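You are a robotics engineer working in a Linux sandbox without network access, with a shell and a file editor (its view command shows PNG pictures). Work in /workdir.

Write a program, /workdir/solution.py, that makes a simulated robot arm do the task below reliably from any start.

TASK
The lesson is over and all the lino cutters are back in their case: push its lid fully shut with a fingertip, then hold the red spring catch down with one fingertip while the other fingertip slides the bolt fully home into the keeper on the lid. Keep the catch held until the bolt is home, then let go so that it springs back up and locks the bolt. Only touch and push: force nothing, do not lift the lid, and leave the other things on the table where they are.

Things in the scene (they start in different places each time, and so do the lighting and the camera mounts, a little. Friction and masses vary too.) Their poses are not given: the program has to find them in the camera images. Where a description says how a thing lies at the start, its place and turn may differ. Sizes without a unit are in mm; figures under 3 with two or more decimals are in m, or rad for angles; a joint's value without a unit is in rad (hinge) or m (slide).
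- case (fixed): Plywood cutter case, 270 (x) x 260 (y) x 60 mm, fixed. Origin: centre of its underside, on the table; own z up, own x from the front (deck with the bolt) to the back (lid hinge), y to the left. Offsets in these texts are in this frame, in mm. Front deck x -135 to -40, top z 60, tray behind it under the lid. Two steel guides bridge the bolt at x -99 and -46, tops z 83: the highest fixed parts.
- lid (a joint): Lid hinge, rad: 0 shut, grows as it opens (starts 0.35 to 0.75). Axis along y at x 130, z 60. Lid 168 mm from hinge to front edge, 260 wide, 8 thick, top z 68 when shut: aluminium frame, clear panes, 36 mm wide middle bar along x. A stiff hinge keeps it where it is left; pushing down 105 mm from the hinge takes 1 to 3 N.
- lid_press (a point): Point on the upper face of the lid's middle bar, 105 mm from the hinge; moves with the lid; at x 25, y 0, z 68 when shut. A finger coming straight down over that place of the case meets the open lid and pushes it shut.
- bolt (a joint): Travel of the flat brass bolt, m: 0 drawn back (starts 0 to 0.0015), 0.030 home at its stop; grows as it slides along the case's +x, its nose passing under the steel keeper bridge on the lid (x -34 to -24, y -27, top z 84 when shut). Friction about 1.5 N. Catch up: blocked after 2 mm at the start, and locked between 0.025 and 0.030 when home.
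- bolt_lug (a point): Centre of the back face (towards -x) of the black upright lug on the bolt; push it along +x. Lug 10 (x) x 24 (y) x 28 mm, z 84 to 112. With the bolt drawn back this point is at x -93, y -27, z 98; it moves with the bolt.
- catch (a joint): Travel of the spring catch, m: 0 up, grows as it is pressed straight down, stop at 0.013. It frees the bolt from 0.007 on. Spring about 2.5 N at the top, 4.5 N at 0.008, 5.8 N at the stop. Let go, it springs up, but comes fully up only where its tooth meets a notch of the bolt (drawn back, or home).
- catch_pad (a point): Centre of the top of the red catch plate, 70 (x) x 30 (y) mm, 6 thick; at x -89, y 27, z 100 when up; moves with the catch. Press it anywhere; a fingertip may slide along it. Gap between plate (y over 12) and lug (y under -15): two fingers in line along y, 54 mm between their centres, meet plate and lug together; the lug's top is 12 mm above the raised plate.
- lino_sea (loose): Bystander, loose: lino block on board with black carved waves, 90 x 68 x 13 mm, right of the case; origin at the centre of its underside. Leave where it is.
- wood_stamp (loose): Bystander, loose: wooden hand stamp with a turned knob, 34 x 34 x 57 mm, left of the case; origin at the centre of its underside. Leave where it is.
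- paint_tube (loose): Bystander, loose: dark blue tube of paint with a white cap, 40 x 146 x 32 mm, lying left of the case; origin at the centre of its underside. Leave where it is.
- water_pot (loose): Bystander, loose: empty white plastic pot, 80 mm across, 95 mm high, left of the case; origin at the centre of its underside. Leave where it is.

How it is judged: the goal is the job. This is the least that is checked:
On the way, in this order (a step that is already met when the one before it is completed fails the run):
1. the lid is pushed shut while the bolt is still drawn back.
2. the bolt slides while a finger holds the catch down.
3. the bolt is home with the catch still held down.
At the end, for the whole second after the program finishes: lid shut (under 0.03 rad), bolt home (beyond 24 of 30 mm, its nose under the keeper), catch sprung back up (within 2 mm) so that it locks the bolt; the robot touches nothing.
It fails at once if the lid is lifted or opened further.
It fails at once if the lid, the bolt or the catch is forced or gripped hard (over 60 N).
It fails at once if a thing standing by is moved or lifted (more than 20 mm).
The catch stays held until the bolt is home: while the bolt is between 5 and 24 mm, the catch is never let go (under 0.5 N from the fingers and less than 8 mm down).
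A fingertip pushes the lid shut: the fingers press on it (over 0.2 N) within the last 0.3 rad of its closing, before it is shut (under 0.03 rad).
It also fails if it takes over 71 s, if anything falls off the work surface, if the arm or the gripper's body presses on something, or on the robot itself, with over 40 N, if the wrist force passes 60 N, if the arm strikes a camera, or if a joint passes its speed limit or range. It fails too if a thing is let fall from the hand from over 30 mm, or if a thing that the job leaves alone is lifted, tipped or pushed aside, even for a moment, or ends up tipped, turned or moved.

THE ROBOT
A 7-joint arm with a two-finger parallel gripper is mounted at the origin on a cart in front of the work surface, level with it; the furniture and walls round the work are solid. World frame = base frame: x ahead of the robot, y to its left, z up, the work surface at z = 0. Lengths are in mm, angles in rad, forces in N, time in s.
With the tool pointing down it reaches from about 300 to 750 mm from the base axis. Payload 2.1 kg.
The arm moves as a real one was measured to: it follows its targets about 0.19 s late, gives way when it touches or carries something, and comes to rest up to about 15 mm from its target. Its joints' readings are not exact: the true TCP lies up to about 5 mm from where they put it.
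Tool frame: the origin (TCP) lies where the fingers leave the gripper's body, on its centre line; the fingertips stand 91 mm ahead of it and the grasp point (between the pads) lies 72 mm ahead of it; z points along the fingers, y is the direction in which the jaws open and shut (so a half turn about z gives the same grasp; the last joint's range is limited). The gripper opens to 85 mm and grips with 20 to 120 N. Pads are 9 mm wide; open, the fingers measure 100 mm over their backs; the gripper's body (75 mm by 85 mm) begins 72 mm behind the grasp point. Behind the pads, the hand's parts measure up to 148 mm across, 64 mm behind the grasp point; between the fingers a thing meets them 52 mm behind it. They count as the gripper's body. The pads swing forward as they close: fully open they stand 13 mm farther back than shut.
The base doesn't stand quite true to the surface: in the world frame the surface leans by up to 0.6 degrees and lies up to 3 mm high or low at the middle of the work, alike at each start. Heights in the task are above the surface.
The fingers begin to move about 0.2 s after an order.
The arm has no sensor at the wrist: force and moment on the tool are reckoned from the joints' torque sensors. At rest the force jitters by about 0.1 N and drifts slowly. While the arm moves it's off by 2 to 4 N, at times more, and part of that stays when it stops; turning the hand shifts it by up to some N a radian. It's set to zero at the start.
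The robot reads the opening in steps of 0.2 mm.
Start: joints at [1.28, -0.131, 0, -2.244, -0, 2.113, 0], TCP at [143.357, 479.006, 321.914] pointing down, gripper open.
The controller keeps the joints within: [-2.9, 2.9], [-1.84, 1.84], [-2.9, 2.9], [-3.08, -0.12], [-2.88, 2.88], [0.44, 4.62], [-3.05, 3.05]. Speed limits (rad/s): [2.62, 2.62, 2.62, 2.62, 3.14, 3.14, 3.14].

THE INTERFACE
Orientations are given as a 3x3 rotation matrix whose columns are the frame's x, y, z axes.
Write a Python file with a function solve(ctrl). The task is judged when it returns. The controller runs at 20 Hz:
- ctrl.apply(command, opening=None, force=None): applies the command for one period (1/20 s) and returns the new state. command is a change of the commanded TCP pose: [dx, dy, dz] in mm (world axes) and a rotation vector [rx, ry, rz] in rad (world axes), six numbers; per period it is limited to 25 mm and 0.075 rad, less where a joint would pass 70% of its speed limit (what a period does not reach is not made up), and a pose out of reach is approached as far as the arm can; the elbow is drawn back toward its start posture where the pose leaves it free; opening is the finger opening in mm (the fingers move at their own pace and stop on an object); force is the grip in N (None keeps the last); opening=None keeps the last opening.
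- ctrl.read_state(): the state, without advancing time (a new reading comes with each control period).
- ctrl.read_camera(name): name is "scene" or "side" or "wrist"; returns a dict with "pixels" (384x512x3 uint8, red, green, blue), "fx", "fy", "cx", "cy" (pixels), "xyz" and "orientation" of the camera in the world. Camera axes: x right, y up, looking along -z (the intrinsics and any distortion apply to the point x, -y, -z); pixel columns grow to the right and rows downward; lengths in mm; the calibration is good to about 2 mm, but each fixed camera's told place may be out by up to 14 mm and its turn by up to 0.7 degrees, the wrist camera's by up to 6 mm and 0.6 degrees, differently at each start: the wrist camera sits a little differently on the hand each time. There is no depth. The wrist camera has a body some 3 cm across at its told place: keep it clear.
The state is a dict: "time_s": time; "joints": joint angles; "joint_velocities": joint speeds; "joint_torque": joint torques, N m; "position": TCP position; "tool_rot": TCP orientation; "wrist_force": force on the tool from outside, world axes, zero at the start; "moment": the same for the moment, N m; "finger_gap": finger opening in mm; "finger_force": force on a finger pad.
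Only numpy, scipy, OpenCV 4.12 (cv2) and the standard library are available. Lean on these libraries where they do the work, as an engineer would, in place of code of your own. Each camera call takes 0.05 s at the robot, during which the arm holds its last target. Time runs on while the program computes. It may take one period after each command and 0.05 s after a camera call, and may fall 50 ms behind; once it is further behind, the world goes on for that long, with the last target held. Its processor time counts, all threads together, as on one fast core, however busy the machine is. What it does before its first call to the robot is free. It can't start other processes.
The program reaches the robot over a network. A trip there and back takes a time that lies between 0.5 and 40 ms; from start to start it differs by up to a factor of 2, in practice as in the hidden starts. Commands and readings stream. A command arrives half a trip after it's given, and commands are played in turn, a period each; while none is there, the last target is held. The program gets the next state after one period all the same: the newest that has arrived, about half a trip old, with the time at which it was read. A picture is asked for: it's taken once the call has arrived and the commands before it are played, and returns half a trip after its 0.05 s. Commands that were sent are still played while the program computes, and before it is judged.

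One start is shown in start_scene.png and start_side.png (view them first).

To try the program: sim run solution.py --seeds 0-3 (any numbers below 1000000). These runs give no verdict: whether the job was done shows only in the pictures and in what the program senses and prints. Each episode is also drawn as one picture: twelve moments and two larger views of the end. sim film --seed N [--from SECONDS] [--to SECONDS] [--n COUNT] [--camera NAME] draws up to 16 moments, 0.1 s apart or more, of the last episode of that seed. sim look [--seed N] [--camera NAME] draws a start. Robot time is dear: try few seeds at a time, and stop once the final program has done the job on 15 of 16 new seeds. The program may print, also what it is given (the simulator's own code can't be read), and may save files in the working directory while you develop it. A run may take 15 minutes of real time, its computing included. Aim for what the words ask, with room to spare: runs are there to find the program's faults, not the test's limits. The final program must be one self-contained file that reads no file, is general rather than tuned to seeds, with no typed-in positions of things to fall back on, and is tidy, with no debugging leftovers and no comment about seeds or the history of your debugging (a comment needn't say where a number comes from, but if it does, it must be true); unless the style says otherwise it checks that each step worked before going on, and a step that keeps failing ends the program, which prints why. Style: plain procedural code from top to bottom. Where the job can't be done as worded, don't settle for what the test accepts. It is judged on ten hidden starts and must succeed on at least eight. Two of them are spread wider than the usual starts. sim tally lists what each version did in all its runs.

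View /workdir/start_scene.png

View /workdir/start_side.png

```bash
cd /workdir; ls -la; sim --help; sim run --help; sim look --help; sim film --help; nproc; python3 -c "import cv2,scipy,numpy;print(cv2.__version__,scipy.__version__,numpy.__version__)"
```

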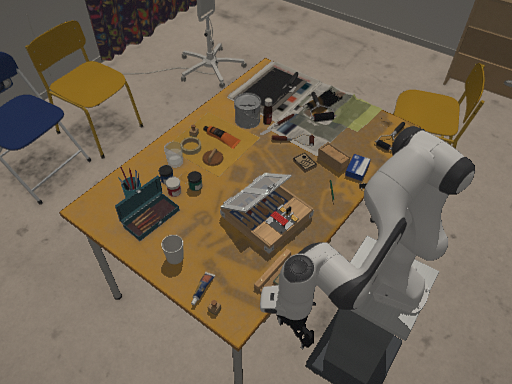

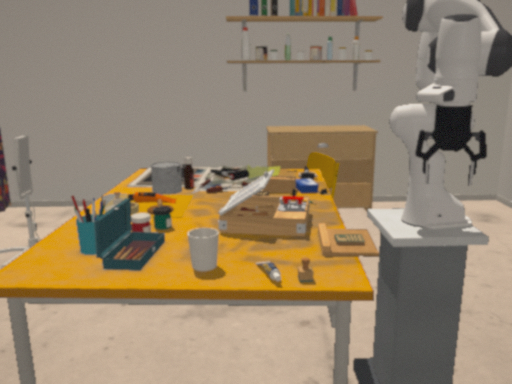

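```text
total 576
drwxr-xr-x  3 agent agent   4096 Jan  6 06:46 .
drwxr-xr-x 23 root  root    4096 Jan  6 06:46 ..
drwxr-xr-x  2 agent agent   4096 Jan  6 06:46 pics
-rw-r--r--  1 agent agent 301890 Jan  1  1970 start_scene.png
-rw-r--r--  1 agent agent 273384 Jan  1  1970 start_side.png
usage: sim [-h] {run,look,film,tally} ...

positional arguments:
  {run,look,film,tally}

options:
  -h, --help            show this help message and exit
usage: sim run [-h] [--seeds SEEDS] [--film] program

positional arguments:
  program

options:
  -h, --help     show this help message and exit
  --seeds SEEDS
  --film
usage: sim look [-h] [--seed SEED] [--camera CAMERA]

options:
  -h, --help       show this help message and exit
  --seed SEED
  --camera CAMERA
usage: sim film [-h] [--seed SEED] [--from START] [--to STOP] [--n N]
                [--camera CAMERA]

options:
  -h, --help       show this help message and exit
  --seed SEED
  --from START
  --to STOP
  --n N
  --camera CAMERA
4
4.12.0 1.16.1 2.3.5
```

```bash
cd /workdir; for s in 0 1 2 3; do sim look --seed $s; done; sim look --seed 0 --camera wrist; ls pics; sim tally
```

```text
picture: /workdir/pics/look_1.png
picture: /workdir/pics/look_2.png
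picture: /workdir/pics/look_3.png
picture: /workdir/pics/look_4.png
picture: /workdir/pics/look_5.png
look_1.png
look_2.png
look_3.png
look_4.png
look_5.png
no runs yet
```

```bash
cd /workdir; python3 -c "
import cv2,numpy as np
I=[cv2.imread(f'pics/look_{i}.png') for i in range(1,6)]
print([i.shape for i in I])
cv2.imwrite('m.png',np.vstack([np.hstack(I[:2]),np.hstack(I[2:4])]))"
```

View /workdir/m.png

View /workdir/pics/look_5.png

```text
[(384, 512, 3), (384, 512, 3), (384, 512, 3), (384, 512, 3), (384, 512, 3)]
```

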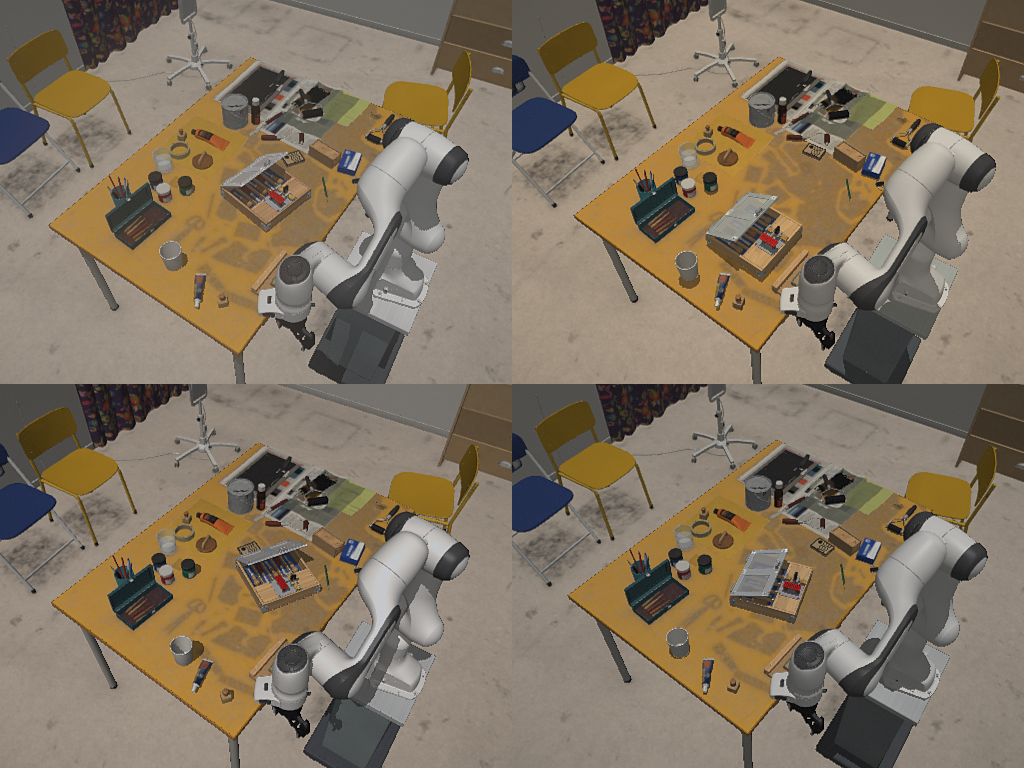

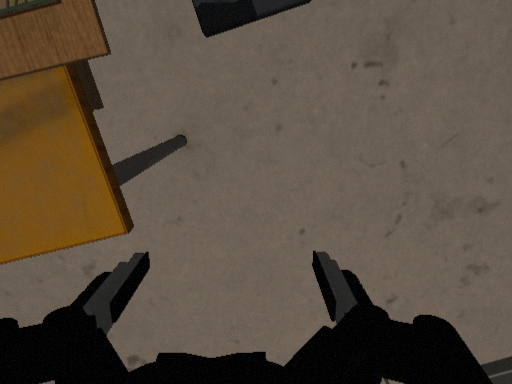

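```bash
cd /workdir; mkdir -p d; cat > e0.py <<'E'
import numpy as np, cv2, pickle
def solve(ctrl):
    np.set_printoptions(precision=3,suppress=True)
    s=ctrl.read_state(); print(s)
    out={}
    for n in ("scene","side","wrist"):
        c=ctrl.read_camera(n); out[n]=c
        print(n,{k:v for k,v in c.items() if k!="pixels"})
    R=np.array(s["tool_rot"]);c=out["wrist"]
    print(R.T@(np.array(c["xyz"])-s["position"]),R.T@np.array(c["orientation"]))
    pickle.dump((s,out),open("/workdir/d/e0.pkl","wb"))
E
sim run e0.py --seeds 0; ls d
```

```text
seed 0: ran (1.47 s)
  peaks (forces smoothed over 0.04 s; joint_speed as a share of its limit): {'wrist_N': 0.05, 'joint_speed': 0.0}
  printed:
    {'time_s': 0.0, 'joints': array([ 1.28 , -0.132,  0.   , -2.246, -0.   ,  2.113,  0.   ]), 'joint_velocities': array([-0.002, -0.001, -0.002,  0.   ,  0.001,  0.004,  0.   ]), 'joint_torque': array([  0.092, -26.453,  -0.002,  23.362,   0.689,   2.448,   0.034]), 'position': array([143.178, 478.415, 321.261]), 'tool_rot': array([[ 0.287,  0.958, -0.   ],
           [ 0.958, -0.287, -0.001],
           [-0.001,  0.   , -1.   ]]), 'wrist_force': array([0., 0., 0.]), 'moment': array([-0.003, -0.002, -0.005]), 'finger_force': 0.0, 'finger_gap': 85.413}
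    scene {'fx': 469.30020613298433, 'fy': 469.30020613298433, 'cx': 255.64799802055018, 'cy': 204.2922966910315, 'xyz': array([ -80.674,  977.768, 1499.394]), 'orientation': array([[-0.863,  0.382, -0.331],
           [-0.505, -0.677,  0.535],
           [-0.02 ,  0.629,  0.777]])}
    side {'fx': 471.7858745401307, 'fy': 471.7858745401307, 'cx': 261.5665902464576, 'cy': 193.52655956967885, 'xyz': array([ 585.233, 1526.051,  495.633]), 'orientation': array([[-1.   , -0.019,  0.025],
           [ 0.029, -0.256,  0.966],
           [-0.012,  0.966,  0.257]])}
    wrist {'fx': 328.62378904391716, 'fy': 328.62378904391716, 'cx': 256.3720311104822, 'cy': 192.15431875013115, 'xyz': array([105.677, 409.931, 403.223]), 'orientation': array([[-0.958, -0.275, -0.077],
           [ 0.286, -0.923, -0.259],
           [ 0.   , -0.27 ,  0.963]])}
    [-76.477 -16.291 -81.853] [[-0.001 -0.962 -0.271]
     [-1.     0.001  0.   ]
     [-0.     0.271 -0.962]]
1 run
e0.pkl
```

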